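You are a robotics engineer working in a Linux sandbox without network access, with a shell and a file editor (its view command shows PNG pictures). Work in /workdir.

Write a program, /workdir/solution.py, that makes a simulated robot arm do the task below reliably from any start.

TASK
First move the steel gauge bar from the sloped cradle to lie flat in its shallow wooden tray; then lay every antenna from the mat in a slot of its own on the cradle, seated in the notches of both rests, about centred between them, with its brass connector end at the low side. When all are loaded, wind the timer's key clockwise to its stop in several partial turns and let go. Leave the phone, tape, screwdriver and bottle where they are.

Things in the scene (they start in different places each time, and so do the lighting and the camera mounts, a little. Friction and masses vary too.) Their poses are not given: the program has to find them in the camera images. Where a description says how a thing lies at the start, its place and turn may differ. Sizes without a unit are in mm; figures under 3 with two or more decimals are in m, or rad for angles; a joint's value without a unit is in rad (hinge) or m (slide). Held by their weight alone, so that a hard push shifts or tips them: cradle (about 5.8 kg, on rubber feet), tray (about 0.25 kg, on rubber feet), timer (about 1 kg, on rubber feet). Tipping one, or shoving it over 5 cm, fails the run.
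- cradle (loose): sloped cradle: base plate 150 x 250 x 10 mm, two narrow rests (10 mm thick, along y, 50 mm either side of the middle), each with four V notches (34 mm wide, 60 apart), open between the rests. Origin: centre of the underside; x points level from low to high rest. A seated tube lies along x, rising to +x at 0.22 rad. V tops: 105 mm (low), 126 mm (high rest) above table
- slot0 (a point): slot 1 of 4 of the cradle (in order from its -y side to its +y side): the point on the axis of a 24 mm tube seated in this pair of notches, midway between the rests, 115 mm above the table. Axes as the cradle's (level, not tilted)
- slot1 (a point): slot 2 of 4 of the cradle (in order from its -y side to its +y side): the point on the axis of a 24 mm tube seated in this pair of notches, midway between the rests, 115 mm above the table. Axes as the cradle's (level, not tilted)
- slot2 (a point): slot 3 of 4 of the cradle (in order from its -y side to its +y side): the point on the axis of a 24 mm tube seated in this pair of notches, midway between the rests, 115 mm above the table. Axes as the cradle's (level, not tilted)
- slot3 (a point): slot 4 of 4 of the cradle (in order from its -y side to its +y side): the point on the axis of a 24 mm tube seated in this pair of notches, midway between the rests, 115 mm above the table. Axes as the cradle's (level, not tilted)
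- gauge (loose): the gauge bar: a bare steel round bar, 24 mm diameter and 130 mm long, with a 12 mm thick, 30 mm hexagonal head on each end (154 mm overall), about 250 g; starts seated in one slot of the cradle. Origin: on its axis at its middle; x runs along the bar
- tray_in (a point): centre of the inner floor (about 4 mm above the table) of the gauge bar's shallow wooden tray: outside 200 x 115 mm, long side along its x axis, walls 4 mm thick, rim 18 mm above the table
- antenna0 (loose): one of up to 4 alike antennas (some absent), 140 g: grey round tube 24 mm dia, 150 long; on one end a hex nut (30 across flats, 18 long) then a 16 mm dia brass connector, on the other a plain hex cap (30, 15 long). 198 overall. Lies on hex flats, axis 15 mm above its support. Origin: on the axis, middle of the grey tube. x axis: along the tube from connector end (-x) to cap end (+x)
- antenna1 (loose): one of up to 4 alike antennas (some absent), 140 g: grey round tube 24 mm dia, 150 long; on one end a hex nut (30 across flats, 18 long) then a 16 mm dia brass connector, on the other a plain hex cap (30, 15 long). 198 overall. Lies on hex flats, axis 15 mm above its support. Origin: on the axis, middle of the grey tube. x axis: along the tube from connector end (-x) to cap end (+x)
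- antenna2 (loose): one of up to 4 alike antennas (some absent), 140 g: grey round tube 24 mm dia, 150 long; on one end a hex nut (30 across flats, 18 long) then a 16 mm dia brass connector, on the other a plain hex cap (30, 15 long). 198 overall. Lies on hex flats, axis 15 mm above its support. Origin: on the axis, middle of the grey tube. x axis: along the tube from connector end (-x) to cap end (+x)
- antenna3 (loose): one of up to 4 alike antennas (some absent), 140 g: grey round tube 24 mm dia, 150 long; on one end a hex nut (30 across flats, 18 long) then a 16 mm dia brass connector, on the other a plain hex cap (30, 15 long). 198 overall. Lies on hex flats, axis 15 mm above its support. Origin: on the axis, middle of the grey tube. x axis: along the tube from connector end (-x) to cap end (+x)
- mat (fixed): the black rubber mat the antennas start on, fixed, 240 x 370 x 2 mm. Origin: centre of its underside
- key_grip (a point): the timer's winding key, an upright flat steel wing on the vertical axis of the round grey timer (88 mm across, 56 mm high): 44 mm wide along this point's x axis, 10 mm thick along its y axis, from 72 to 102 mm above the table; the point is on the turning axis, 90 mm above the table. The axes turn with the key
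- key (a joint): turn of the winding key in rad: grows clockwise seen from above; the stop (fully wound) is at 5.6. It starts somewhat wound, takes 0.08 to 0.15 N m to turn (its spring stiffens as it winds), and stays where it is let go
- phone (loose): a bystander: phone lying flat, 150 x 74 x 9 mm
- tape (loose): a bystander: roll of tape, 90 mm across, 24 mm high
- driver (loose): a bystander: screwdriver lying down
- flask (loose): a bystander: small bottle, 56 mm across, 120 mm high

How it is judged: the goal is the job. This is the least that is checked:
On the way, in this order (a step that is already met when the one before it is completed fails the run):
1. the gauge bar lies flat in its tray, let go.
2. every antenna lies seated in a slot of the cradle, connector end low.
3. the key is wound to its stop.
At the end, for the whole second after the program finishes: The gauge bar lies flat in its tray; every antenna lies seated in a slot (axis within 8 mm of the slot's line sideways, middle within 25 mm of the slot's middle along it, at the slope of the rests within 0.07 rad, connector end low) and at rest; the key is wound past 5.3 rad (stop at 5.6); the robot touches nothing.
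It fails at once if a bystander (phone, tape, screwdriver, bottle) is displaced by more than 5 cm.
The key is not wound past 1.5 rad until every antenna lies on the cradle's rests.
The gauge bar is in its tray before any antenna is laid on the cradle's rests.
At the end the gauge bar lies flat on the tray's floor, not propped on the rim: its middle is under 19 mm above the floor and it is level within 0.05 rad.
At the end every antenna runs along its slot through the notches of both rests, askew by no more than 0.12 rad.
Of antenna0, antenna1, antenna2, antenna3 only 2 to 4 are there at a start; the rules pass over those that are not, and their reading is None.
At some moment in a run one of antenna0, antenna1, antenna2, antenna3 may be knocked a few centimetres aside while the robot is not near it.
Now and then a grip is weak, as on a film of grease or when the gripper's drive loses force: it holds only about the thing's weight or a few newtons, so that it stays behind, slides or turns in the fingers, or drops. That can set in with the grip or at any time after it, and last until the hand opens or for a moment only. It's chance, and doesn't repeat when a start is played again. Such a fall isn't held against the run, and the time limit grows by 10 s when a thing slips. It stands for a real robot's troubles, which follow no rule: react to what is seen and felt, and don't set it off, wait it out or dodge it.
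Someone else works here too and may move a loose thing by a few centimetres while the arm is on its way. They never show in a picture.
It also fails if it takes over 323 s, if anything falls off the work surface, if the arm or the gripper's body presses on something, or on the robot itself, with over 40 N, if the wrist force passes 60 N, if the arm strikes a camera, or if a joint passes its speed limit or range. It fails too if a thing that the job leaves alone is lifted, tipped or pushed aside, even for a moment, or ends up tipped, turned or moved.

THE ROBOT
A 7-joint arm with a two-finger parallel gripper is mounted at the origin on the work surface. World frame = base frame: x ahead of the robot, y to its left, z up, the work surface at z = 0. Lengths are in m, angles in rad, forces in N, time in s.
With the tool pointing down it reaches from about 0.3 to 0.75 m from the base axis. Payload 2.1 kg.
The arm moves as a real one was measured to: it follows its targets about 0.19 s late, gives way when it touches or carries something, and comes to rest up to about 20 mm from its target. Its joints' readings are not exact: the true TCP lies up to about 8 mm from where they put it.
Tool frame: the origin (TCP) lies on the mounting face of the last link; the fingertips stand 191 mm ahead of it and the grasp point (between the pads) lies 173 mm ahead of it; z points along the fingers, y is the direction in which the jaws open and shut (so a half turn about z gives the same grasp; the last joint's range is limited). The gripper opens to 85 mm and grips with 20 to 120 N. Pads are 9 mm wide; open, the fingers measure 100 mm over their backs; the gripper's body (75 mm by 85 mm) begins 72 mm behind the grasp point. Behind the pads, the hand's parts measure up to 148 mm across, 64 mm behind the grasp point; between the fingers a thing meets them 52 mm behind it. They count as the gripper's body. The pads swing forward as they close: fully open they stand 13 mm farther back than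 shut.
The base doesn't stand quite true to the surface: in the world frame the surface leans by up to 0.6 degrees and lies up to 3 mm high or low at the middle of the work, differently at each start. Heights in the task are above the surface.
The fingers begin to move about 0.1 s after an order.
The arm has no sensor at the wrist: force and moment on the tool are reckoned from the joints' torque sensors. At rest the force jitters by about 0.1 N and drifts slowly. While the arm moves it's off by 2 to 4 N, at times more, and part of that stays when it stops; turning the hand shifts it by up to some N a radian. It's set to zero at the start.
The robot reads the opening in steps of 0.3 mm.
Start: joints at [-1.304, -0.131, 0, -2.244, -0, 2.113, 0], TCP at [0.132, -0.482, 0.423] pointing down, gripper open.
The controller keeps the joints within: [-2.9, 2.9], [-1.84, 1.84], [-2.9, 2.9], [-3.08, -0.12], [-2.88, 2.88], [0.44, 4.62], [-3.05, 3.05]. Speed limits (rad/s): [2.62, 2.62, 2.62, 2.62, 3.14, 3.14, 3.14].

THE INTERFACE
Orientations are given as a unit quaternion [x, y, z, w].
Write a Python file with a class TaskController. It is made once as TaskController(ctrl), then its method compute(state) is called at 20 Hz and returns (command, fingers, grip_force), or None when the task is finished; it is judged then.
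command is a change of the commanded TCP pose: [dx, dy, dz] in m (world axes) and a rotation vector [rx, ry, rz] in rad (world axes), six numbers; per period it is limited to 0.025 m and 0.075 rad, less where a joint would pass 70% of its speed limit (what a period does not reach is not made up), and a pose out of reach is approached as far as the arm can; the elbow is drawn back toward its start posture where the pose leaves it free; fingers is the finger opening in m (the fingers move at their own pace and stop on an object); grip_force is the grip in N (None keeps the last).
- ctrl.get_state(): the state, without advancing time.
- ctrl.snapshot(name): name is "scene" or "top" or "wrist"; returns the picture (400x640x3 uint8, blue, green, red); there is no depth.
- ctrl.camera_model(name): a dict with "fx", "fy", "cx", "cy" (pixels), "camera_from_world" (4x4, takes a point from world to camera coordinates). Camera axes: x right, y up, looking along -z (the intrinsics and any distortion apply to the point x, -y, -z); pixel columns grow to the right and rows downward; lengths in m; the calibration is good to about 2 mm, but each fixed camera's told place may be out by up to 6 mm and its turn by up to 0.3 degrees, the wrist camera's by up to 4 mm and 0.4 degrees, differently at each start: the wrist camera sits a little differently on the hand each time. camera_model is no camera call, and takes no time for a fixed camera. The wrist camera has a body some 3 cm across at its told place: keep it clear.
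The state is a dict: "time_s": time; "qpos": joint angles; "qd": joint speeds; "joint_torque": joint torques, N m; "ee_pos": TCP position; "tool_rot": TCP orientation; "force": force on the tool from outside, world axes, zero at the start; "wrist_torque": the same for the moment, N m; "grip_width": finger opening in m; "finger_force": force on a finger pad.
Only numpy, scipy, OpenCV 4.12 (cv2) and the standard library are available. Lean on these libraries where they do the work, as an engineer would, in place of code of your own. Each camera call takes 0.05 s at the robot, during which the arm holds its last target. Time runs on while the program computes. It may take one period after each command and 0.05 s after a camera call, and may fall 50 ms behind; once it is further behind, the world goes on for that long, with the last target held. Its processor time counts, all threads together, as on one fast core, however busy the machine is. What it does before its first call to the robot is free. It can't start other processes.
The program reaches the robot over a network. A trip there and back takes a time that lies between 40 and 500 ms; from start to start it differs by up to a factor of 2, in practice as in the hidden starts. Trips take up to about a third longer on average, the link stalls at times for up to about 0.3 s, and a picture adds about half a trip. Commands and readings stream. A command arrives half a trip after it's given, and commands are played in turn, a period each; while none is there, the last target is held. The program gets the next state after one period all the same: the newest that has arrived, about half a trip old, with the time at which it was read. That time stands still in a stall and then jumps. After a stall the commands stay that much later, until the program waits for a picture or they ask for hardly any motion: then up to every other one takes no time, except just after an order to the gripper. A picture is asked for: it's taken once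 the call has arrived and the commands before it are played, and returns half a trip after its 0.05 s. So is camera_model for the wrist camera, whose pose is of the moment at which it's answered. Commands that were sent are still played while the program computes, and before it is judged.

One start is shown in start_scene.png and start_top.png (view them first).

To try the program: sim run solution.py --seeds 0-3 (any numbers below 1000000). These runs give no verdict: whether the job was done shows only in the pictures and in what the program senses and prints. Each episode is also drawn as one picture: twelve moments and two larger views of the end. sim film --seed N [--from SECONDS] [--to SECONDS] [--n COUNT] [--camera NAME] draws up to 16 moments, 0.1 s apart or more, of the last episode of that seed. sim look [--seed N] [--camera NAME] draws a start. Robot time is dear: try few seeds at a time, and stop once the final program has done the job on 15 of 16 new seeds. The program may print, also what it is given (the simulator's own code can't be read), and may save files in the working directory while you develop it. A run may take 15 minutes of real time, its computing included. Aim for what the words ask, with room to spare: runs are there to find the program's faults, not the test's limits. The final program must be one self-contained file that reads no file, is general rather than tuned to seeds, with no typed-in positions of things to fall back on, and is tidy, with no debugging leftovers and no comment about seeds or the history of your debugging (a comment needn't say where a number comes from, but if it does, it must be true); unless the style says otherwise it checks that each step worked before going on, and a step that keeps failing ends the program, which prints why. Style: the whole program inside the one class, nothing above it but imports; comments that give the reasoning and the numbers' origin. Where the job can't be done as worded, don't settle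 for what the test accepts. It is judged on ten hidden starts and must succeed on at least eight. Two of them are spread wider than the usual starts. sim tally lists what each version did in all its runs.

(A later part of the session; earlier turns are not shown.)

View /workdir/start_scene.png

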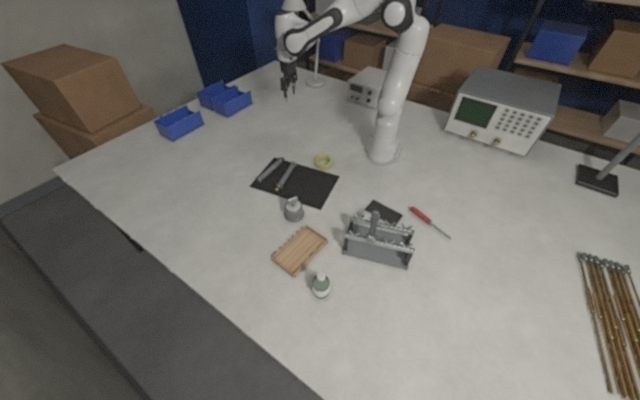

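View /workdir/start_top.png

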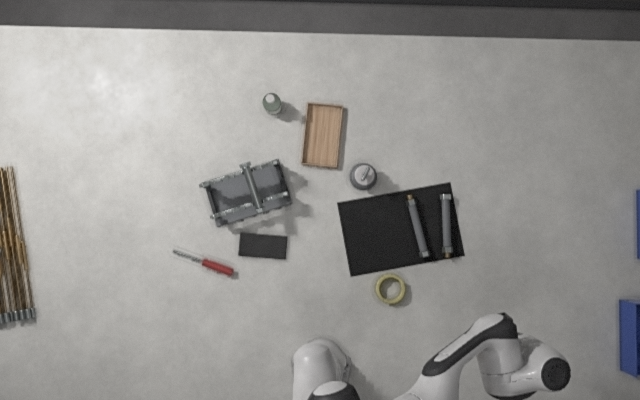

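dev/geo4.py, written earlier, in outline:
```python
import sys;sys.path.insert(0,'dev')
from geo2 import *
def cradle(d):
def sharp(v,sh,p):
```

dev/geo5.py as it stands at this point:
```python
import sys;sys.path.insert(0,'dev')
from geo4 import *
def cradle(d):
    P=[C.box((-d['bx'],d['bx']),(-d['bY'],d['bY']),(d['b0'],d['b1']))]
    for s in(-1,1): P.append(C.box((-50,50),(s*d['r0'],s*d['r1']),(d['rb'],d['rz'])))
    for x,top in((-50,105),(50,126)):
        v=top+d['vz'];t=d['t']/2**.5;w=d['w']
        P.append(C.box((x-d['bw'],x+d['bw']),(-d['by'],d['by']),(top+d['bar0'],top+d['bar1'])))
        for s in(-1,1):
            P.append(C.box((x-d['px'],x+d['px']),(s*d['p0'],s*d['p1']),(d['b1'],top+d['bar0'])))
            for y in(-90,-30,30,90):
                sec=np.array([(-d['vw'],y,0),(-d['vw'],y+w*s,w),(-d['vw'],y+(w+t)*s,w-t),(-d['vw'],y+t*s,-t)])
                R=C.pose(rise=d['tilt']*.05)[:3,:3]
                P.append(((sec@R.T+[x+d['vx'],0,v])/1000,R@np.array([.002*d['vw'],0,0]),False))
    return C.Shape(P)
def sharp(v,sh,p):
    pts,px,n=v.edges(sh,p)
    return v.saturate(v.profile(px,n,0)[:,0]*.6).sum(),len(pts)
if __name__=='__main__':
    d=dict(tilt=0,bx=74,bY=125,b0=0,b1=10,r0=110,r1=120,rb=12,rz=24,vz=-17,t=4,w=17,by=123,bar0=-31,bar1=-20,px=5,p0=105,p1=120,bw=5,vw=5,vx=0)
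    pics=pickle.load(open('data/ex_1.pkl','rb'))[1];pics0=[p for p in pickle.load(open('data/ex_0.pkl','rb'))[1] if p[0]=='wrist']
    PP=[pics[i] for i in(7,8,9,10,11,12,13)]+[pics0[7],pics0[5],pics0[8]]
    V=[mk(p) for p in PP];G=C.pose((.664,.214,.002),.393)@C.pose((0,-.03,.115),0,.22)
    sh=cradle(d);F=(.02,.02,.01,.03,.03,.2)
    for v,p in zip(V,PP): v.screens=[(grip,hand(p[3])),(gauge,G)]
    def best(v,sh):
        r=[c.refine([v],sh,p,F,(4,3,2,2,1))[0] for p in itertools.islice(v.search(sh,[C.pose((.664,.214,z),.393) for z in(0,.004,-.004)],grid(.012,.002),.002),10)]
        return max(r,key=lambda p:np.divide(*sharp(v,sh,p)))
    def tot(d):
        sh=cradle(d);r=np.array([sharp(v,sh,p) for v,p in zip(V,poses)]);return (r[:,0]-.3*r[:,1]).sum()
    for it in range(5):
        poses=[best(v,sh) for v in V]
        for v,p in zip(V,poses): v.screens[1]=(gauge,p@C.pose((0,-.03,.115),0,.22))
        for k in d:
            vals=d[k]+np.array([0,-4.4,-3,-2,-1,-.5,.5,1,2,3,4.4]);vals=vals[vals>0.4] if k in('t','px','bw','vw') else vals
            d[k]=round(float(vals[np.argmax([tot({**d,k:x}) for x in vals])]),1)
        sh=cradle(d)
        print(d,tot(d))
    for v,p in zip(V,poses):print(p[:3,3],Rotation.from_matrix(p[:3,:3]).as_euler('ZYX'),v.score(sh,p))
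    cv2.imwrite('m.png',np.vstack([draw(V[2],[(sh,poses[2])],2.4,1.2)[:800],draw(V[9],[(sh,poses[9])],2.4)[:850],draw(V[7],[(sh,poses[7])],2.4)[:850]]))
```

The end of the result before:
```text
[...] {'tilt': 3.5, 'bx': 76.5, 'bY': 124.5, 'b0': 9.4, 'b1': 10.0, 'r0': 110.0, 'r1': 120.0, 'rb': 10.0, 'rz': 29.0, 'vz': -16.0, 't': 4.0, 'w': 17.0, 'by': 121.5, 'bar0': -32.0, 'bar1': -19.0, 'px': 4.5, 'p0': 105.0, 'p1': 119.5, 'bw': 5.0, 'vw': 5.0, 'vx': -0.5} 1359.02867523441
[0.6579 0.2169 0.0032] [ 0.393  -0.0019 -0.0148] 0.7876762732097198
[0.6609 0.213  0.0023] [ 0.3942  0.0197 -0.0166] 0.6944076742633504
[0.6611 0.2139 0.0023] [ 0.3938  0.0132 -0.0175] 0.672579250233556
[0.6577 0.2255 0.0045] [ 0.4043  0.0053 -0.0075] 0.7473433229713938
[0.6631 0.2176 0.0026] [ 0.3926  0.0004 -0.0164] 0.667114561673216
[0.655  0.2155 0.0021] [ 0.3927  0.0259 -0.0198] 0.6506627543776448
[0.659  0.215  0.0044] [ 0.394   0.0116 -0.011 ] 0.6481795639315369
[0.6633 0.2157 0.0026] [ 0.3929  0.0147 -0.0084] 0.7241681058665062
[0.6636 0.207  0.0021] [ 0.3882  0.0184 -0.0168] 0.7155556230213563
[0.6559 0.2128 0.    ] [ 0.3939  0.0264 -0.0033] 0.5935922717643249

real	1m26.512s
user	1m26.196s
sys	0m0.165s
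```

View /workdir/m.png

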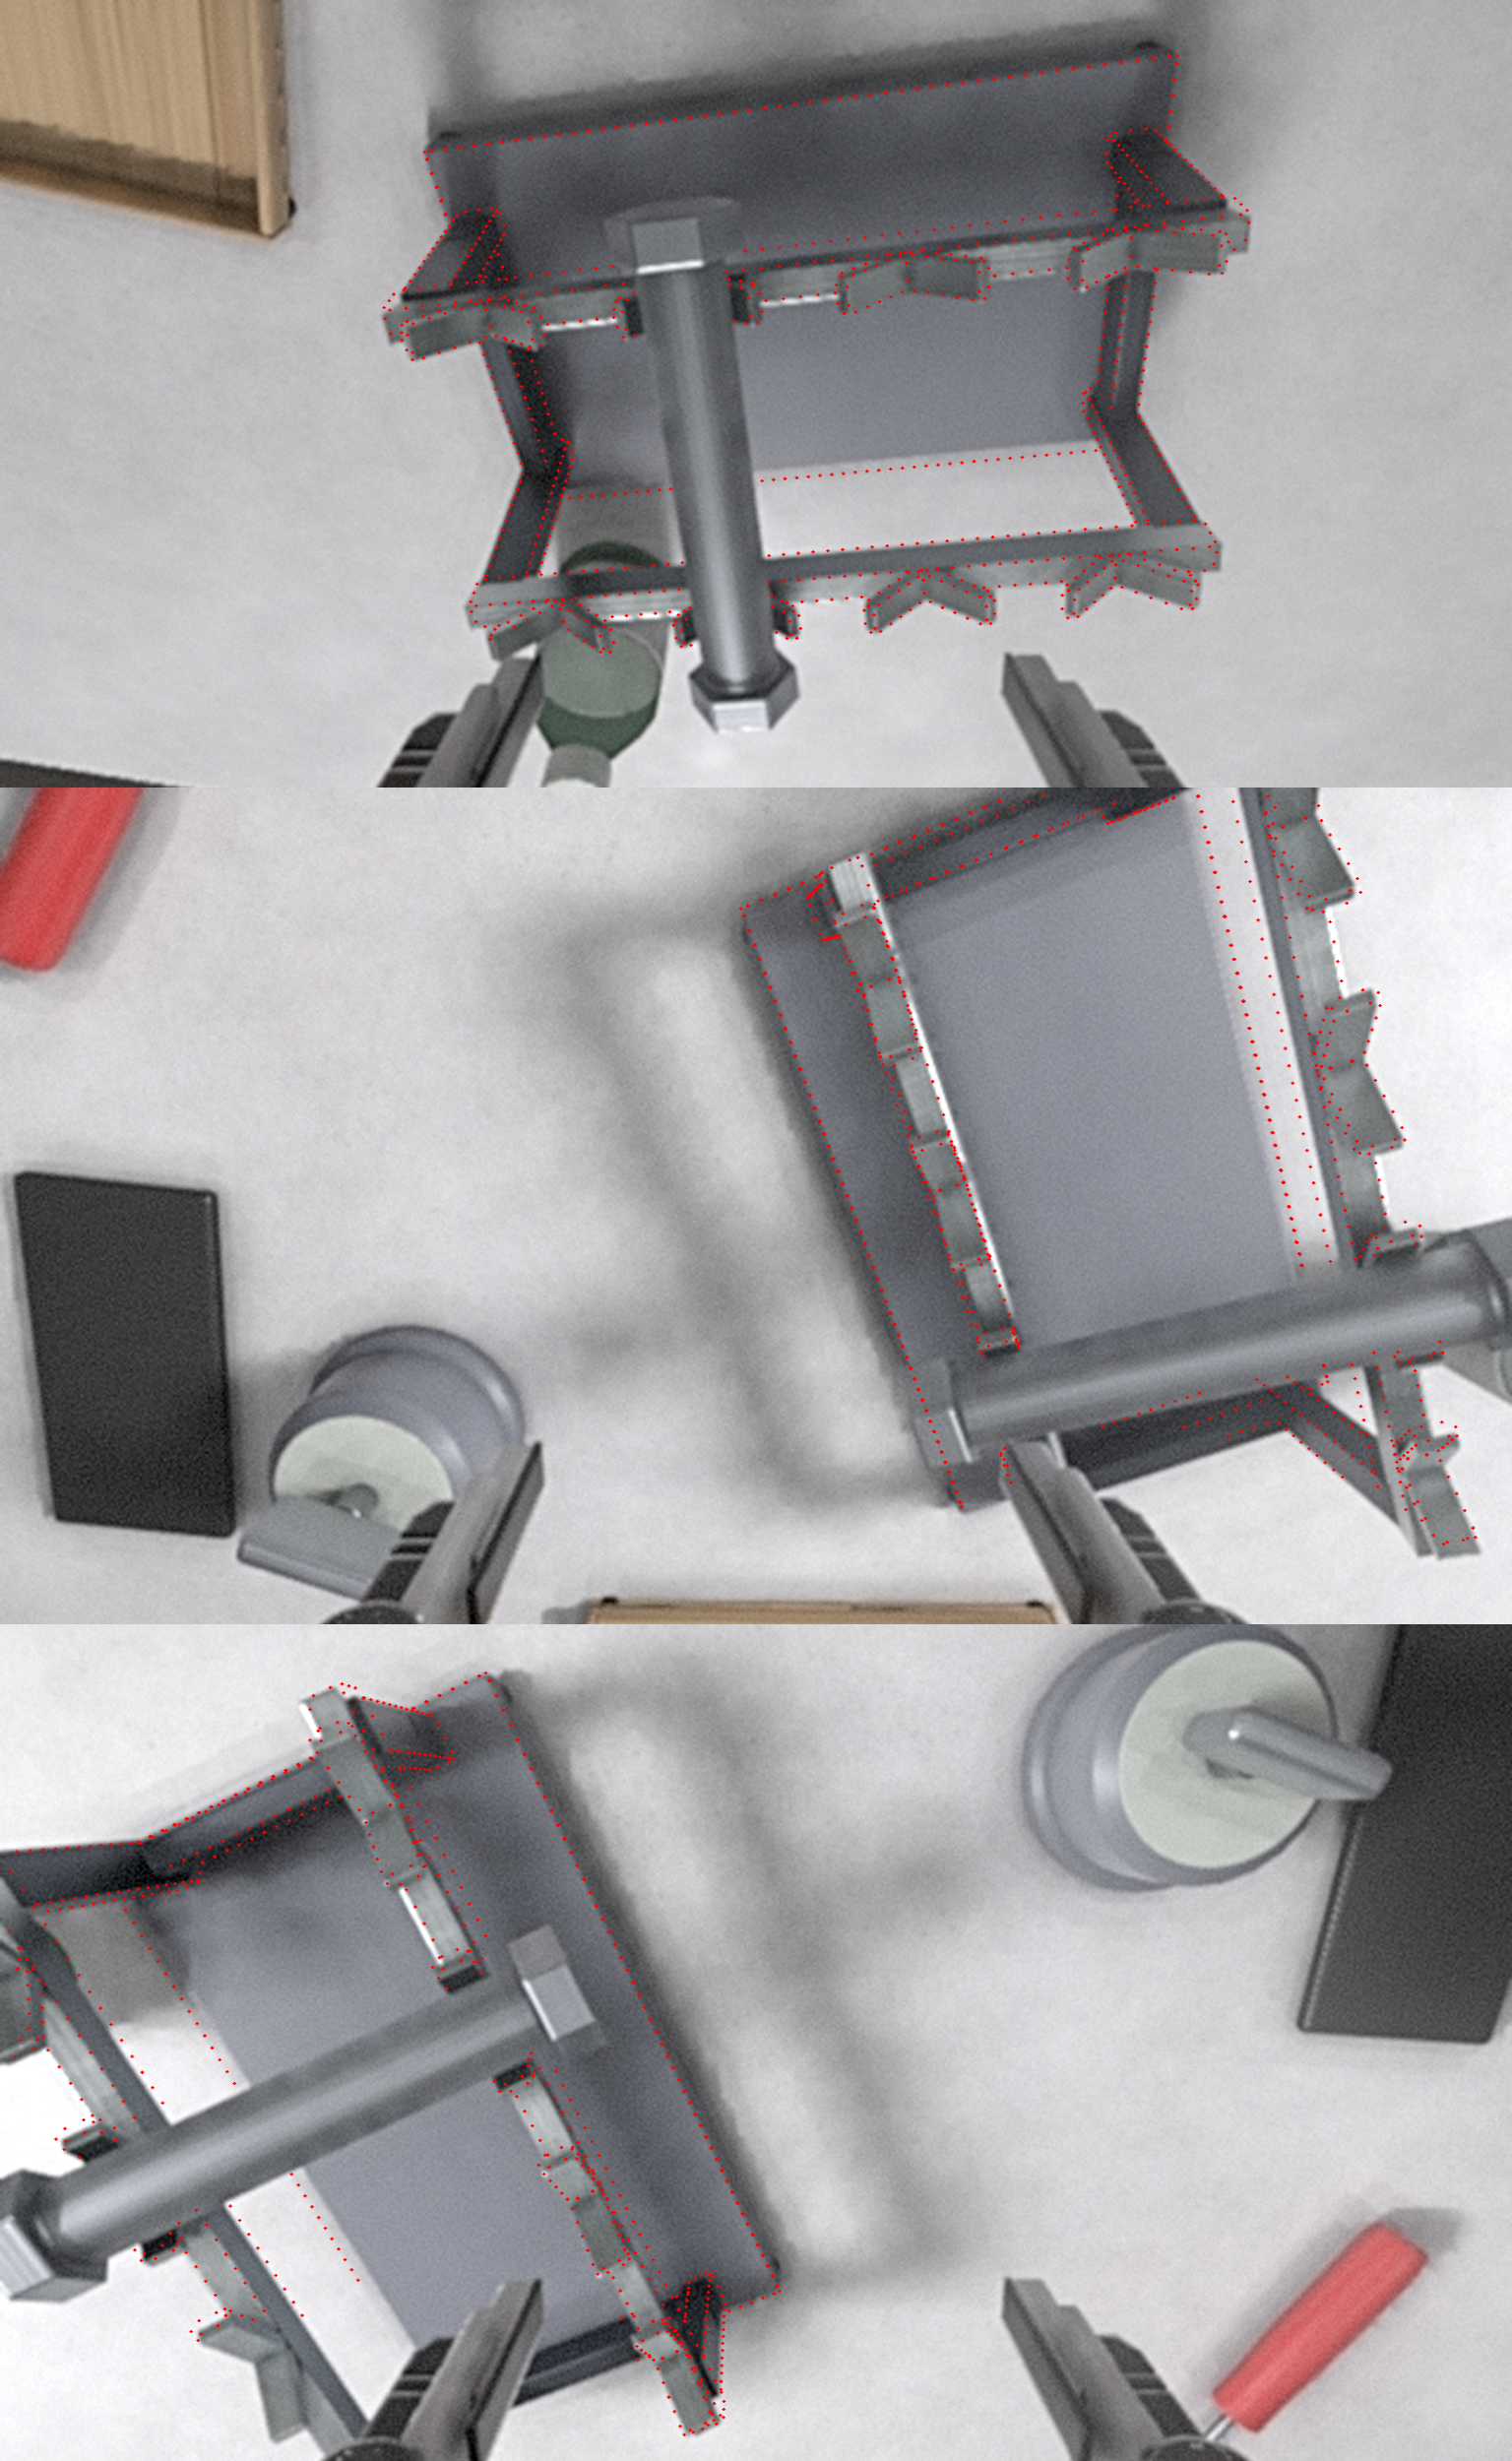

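```bash
cd /workdir; export OPENBLAS_NUM_THREADS=1; python3 - <<'E'
s=open('dev/geo5.py').read()
a=s.index('def cradle');b=s.index('def sharp')
s=s[:a]+'''def cradle(d):
    P=[C.box((-75,75),(-125,125),(0,10))]
    for s in(-1,1): P.append(C.box((-50+d['pdx'],50+d['pdx']),(s*d['r0'],s*d['r1']),(d['rb'],d['rz'])))
    R=C.pose(rise=.22)[:3,:3]
    def til(p): return (p[0]@R.T+[0,0,.115],R@p[1],False)
    for x in(-d['sx'],d['sx']):
        v=d['vz'];t=d['t']/2**.5;w=d['w'];x+=d['vx']
        P.append(til(C.box((x-5,x+5),(-d['by'],d['by']),(d['bar0'],d['bar1']))))
        for s in(-1,1):
            X=50*np.sign(x)+d['pdx']
            P.append(C.box((X-d['px'],X+d['px']),(s*d['p0'],s*d['p1']),(10,115+.22*x+d['bar0']+3)))
            for y in(-90,-30,30,90):
                sec=np.array([(x-5,y,v),(x-5,y+w*s,v+w),(x-5,y+(w+t)*s,v+w-t),(x-5,y+t*s,v-t)])
                P.append(til((sec/1000,np.array([.01,0,0]))))
    return C.Shape(P)
'''+s[b:]
a=s.index('    d=dict');b=s.index('    pics=')
s=s[:a]+"    d=dict(sx=51,vx=0,pdx=5,r0=110,r1=120,rb=12,rz=28,vz=-17,t=4,w=17,by=122,bar0=-32,bar1=-20,px=5,p0=105,p1=120)\n"+s[b:]
s=s.replace('range(5)','range(4)').replace('(.664,.214,z)','(.658,.214,z)')
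open('dev/geo6.py','w').write(s)
E
time python3 dev/geo6.py
```

View /workdir/m.png

```text
{'sx': 51.0, 'vx': 0.0, 'pdx': 5.0, 'r0': 109.5, 'r1': 120.0, 'rb': 10.0, 'rz': 28.5, 'vz': -16.5, 't': 3.5, 'w': 17.0, 'by': 122.5, 'bar0': -34.0, 'bar1': -19.5, 'px': 5.5, 'p0': 105.0, 'p1': 120.0} 1333.831373389406
{'sx': 51.0, 'vx': 0.0, 'pdx': 5.0, 'r0': 110.0, 'r1': 120.0, 'rb': 10.0, 'rz': 28.5, 'vz': -16.0, 't': 0.5, 'w': 17.0, 'by': 122.0, 'bar0': -34.5, 'bar1': -19.0, 'px': 5.5, 'p0': 105.5, 'p1': 120.0} 1497.542418988783
{'sx': 51.0, 'vx': 0.0, 'pdx': 5.0, 'r0': 110.0, 'r1': 121.0, 'rb': 10.0, 'rz': 28.5, 'vz': -15.5, 't': 0.5, 'w': 17.0, 'by': 122.5, 'bar0': -34.5, 'bar1': -19.0, 'px': 6.0, 'p0': 105.5, 'p1': 121.0} 1504.054574761622
{'sx': 51.0, 'vx': 0.0, 'pdx': 5.0, 'r0': 110.5, 'r1': 121.0, 'rb': 10.0, 'rz': 28.0, 'vz': -15.5, 't': 0.5, 'w': 17.0, 'by': 123.0, 'bar0': -34.5, 'bar1': -19.0, 'px': 5.5, 'p0': 106.5, 'p1': 121.5} 1606.1130771508972
[0.659  0.2181 0.0012] [ 0.3917  0.0016 -0.021 ] 0.7714193853845802
[0.6593 0.2123 0.0007] [ 0.3928  0.0152 -0.0176] 0.7334548260548843
[0.6592 0.2129 0.0006] [ 0.3943  0.0152 -0.0186] 0.720182000540071
[0.6543 0.2244 0.0036] [ 0.3975  0.0153 -0.0107] 0.707839145458809
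[0.6607 0.2188 0.0006] [ 0.3941  0.0033 -0.0148] 0.7174503276421331
[0.654  0.2159 0.0043] [ 0.3899  0.0012 -0.0081] 0.7187859269726025
[0.6586 0.215  0.001 ] [ 0.3943 -0.0017 -0.0013] 0.7111635019719381
[ 0.6619  0.2174 -0.0013] [ 0.3954  0.0058 -0.0098] 0.7417244435121148
[ 0.6632  0.2064 -0.0015] [ 0.3935  0.011  -0.0133] 0.726560188005982
[ 0.6549  0.2115 -0.0024] [ 0.3938  0.0096 -0.0087] 0.6929347454463984

real	0m57.722s
user	0m57.516s
sys	0m0.132s
```

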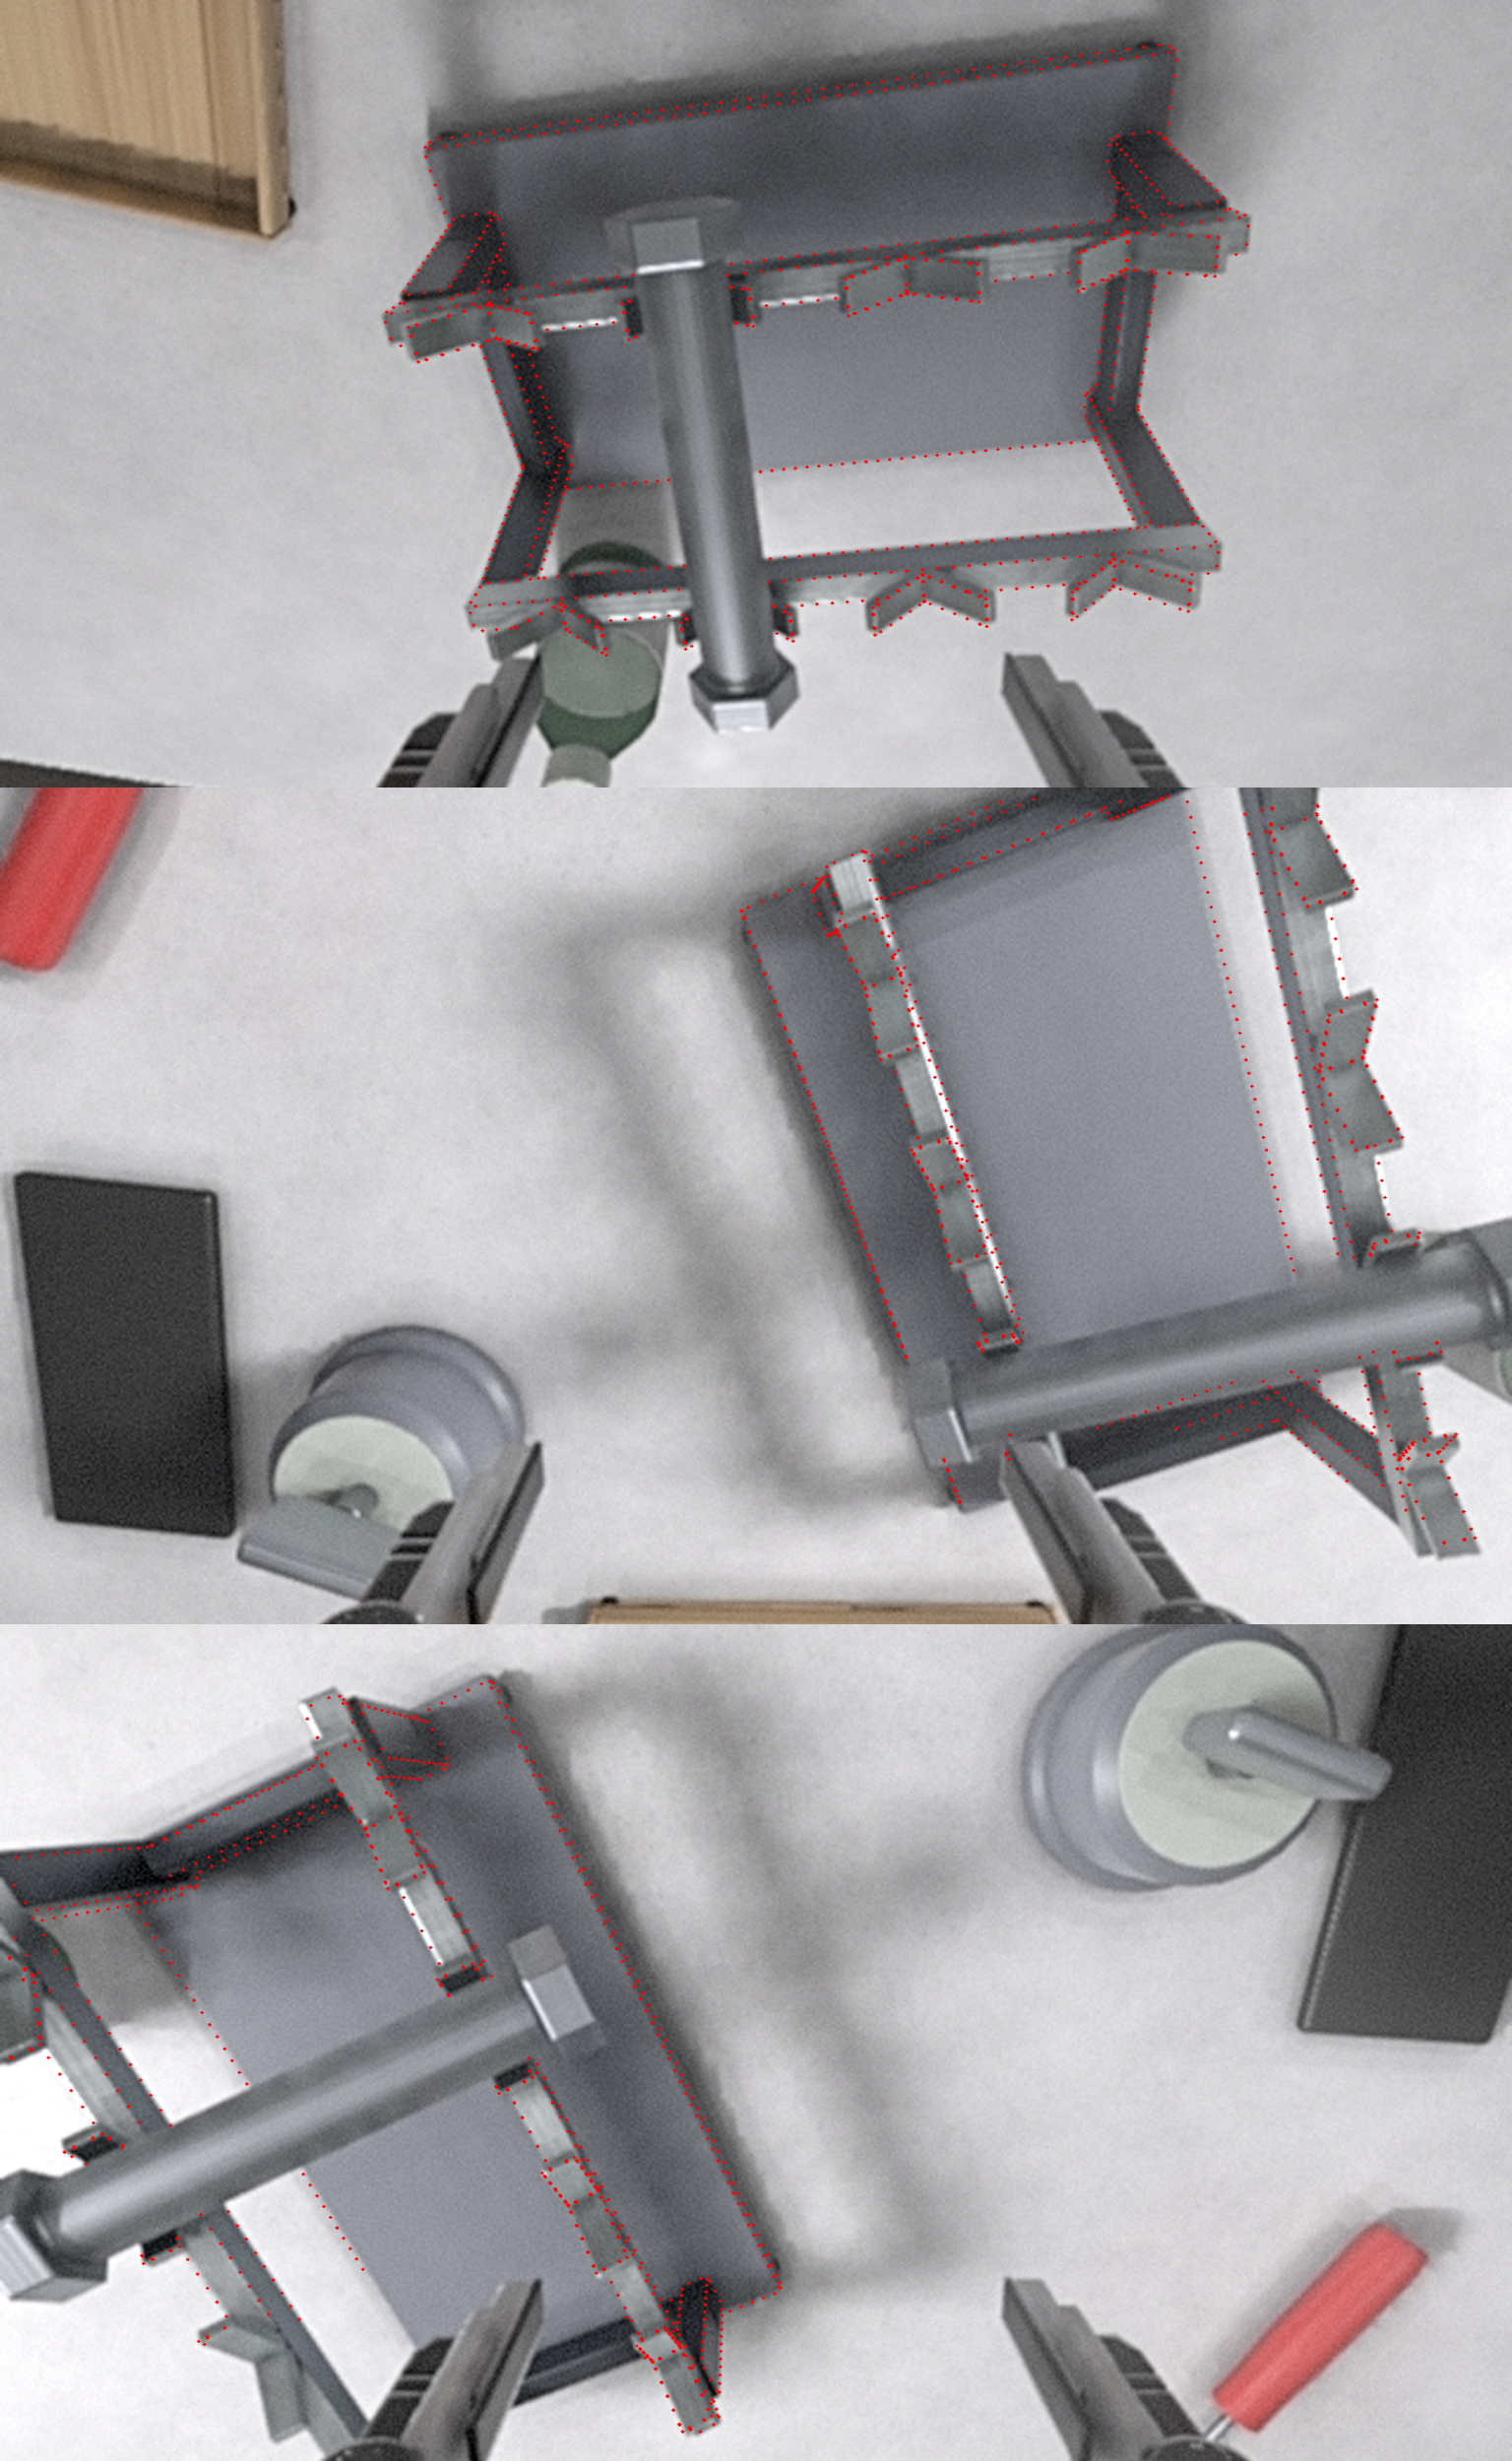

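```bash
cd /workdir; export OPENBLAS_NUM_THREADS=1; cat > dev/geo7.py <<'E'
import sys;sys.path.insert(0,'dev')
from geo4 import *
def timer(d): return C.Shape([C.rod(2,(d['f0'],d['f1']),d['fr'],40),C.rod(2,(d['f1'],d['h']),d['br'],40),C.rod(2,(d['h'],d['dh']),d['dr'],40)],.004)
key=C.Shape([C.box((-21.5,21.5),(-4.6,4.6),(73,101))],.0015)
pics=pickle.load(open('data/ex_1.pkl','rb'))[1];pics0=[p for p in pickle.load(open('data/ex_0.pkl','rb'))[1] if p[0]=='wrist']
PP=[pics[i] for i in(2,3,4,5,6)]+[pics0[7],pics0[4]];V=[mk(p) for p in PP]
d=dict(f0=2,f1=10,fr=44,h=51,br=39,dh=56,dr=33);sh=timer(d);F=(.02,.02,.01,.01,.01,1e-3)
for v,p in zip(V,PP): v.screens=[(grip,hand(p[3]))]
def best(v,sh):
    r=[c.refine([v],sh,p,F,(4,3,2,2,1))[0] for p in itertools.islice(v.search(sh,[C.pose((.42,.12,0))],grid(.03,.002),.002),5)]
    return max(r,key=lambda p:np.divide(*sharp(v,sh,p)))
def tot(d):
    sh=timer(d);r=np.array([sharp(v,sh,p) for v,p in zip(V,poses)]);return (r[:,0]-.3*r[:,1]).sum()
for it in range(4):
    poses=[best(v,sh) for v in V]
    for k in ('dr','br','h','f1','f0'):
        vals=d[k]+np.array([0,-3,-2,-1,-.5,.5,1,2,3]);vals=vals[vals<55.5] if k=='h' else vals[vals<d['f1']-3] if k=='f0' else vals[vals>d['f0']+3]
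        d[k]=round(float(vals[np.argmax([tot({**d,k:x}) for x in vals])]),1)
    sh=timer(d);print(d,tot(d))
out=[]
for v,p in zip(V,poses):
    ks=[(v.score(key,p@C.pose(yaw=a)),a) for a in np.arange(0,np.pi,.04)];s,a=max(ks)
    print(p[:3,3],Rotation.from_matrix(p[:3,:3]).as_euler('ZYX'),v.score(sh,p),s,a,np.median([k[0] for k in ks]))
    u=(v.project(p[:3,3]+[0,0,.05])*4).astype(int)
    im=cv2.copyMakeBorder(draw(v,[(sh,p),(key,p@C.pose(yaw=a))],4),400,400,400,400,0);out.append(im[u[1]+80:u[1]+720,u[0]+100:u[0]+700])
cv2.imwrite('m.png',np.vstack([np.hstack(out[:3]),np.hstack(out[3:6])]))
E
time python3 dev/geo7.py
```

View /workdir/m.png

```text
{'f0': -1.0, 'f1': 13.0, 'fr': 44, 'h': 51.0, 'br': 39.0, 'dh': 56, 'dr': 32.0} 221.15866897750794
{'f0': -1.0, 'f1': 13.0, 'fr': 44, 'h': 52.0, 'br': 38.5, 'dh': 56, 'dr': 32.0} 240.41830946578585
{'f0': -0.5, 'f1': 14.0, 'fr': 44, 'h': 52.0, 'br': 38.5, 'dh': 56, 'dr': 31.5} 261.7331227642004
{'f0': -0.5, 'f1': 14.0, 'fr': 44, 'h': 52.0, 'br': 38.5, 'dh': 56, 'dr': 31.5} 267.4017979312534
[ 0.4129  0.0991 -0.0024] [-0.      0.0035 -0.0045] 0.7278717016098368 0.6429490899533845 2.7600000000000002 0.08951389356242491
[ 0.4128  0.1025 -0.0023] [-0.      0.0048 -0.004 ] 0.6785041735107653 0.761571972780533 2.8000000000000003 0.09019316243906131
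[ 0.4127  0.1086 -0.0016] [ 0.     -0.0037 -0.0064] 0.6900710989965778 0.4360704858060992 2.96 0.11163416297731149
[ 0.4071  0.1089 -0.0019] [ 0.     -0.0024 -0.0052] 0.6994982992848096 0.5620635268540408 2.8000000000000003 0.11280211657428028
[ 0.4063  0.102  -0.0013] [-0.      0.001  -0.0016] 0.6847608421867707 0.5804415733155757 2.8000000000000003 0.09754017578119056
[ 0.4135  0.1026 -0.0018] [-0.     -0.0029 -0.0039] 0.6729763068308043 0.5264684735002138 2.8000000000000003 0.13363324722564154
[ 0.4088  0.0996 -0.0032] [ 0.     -0.0006 -0.0017] 0.6484066223577752 0.5055769916864867 3.04 0.11901318310031425

real	0m4.326s
user	0m4.100s
sys	0m0.219s
```

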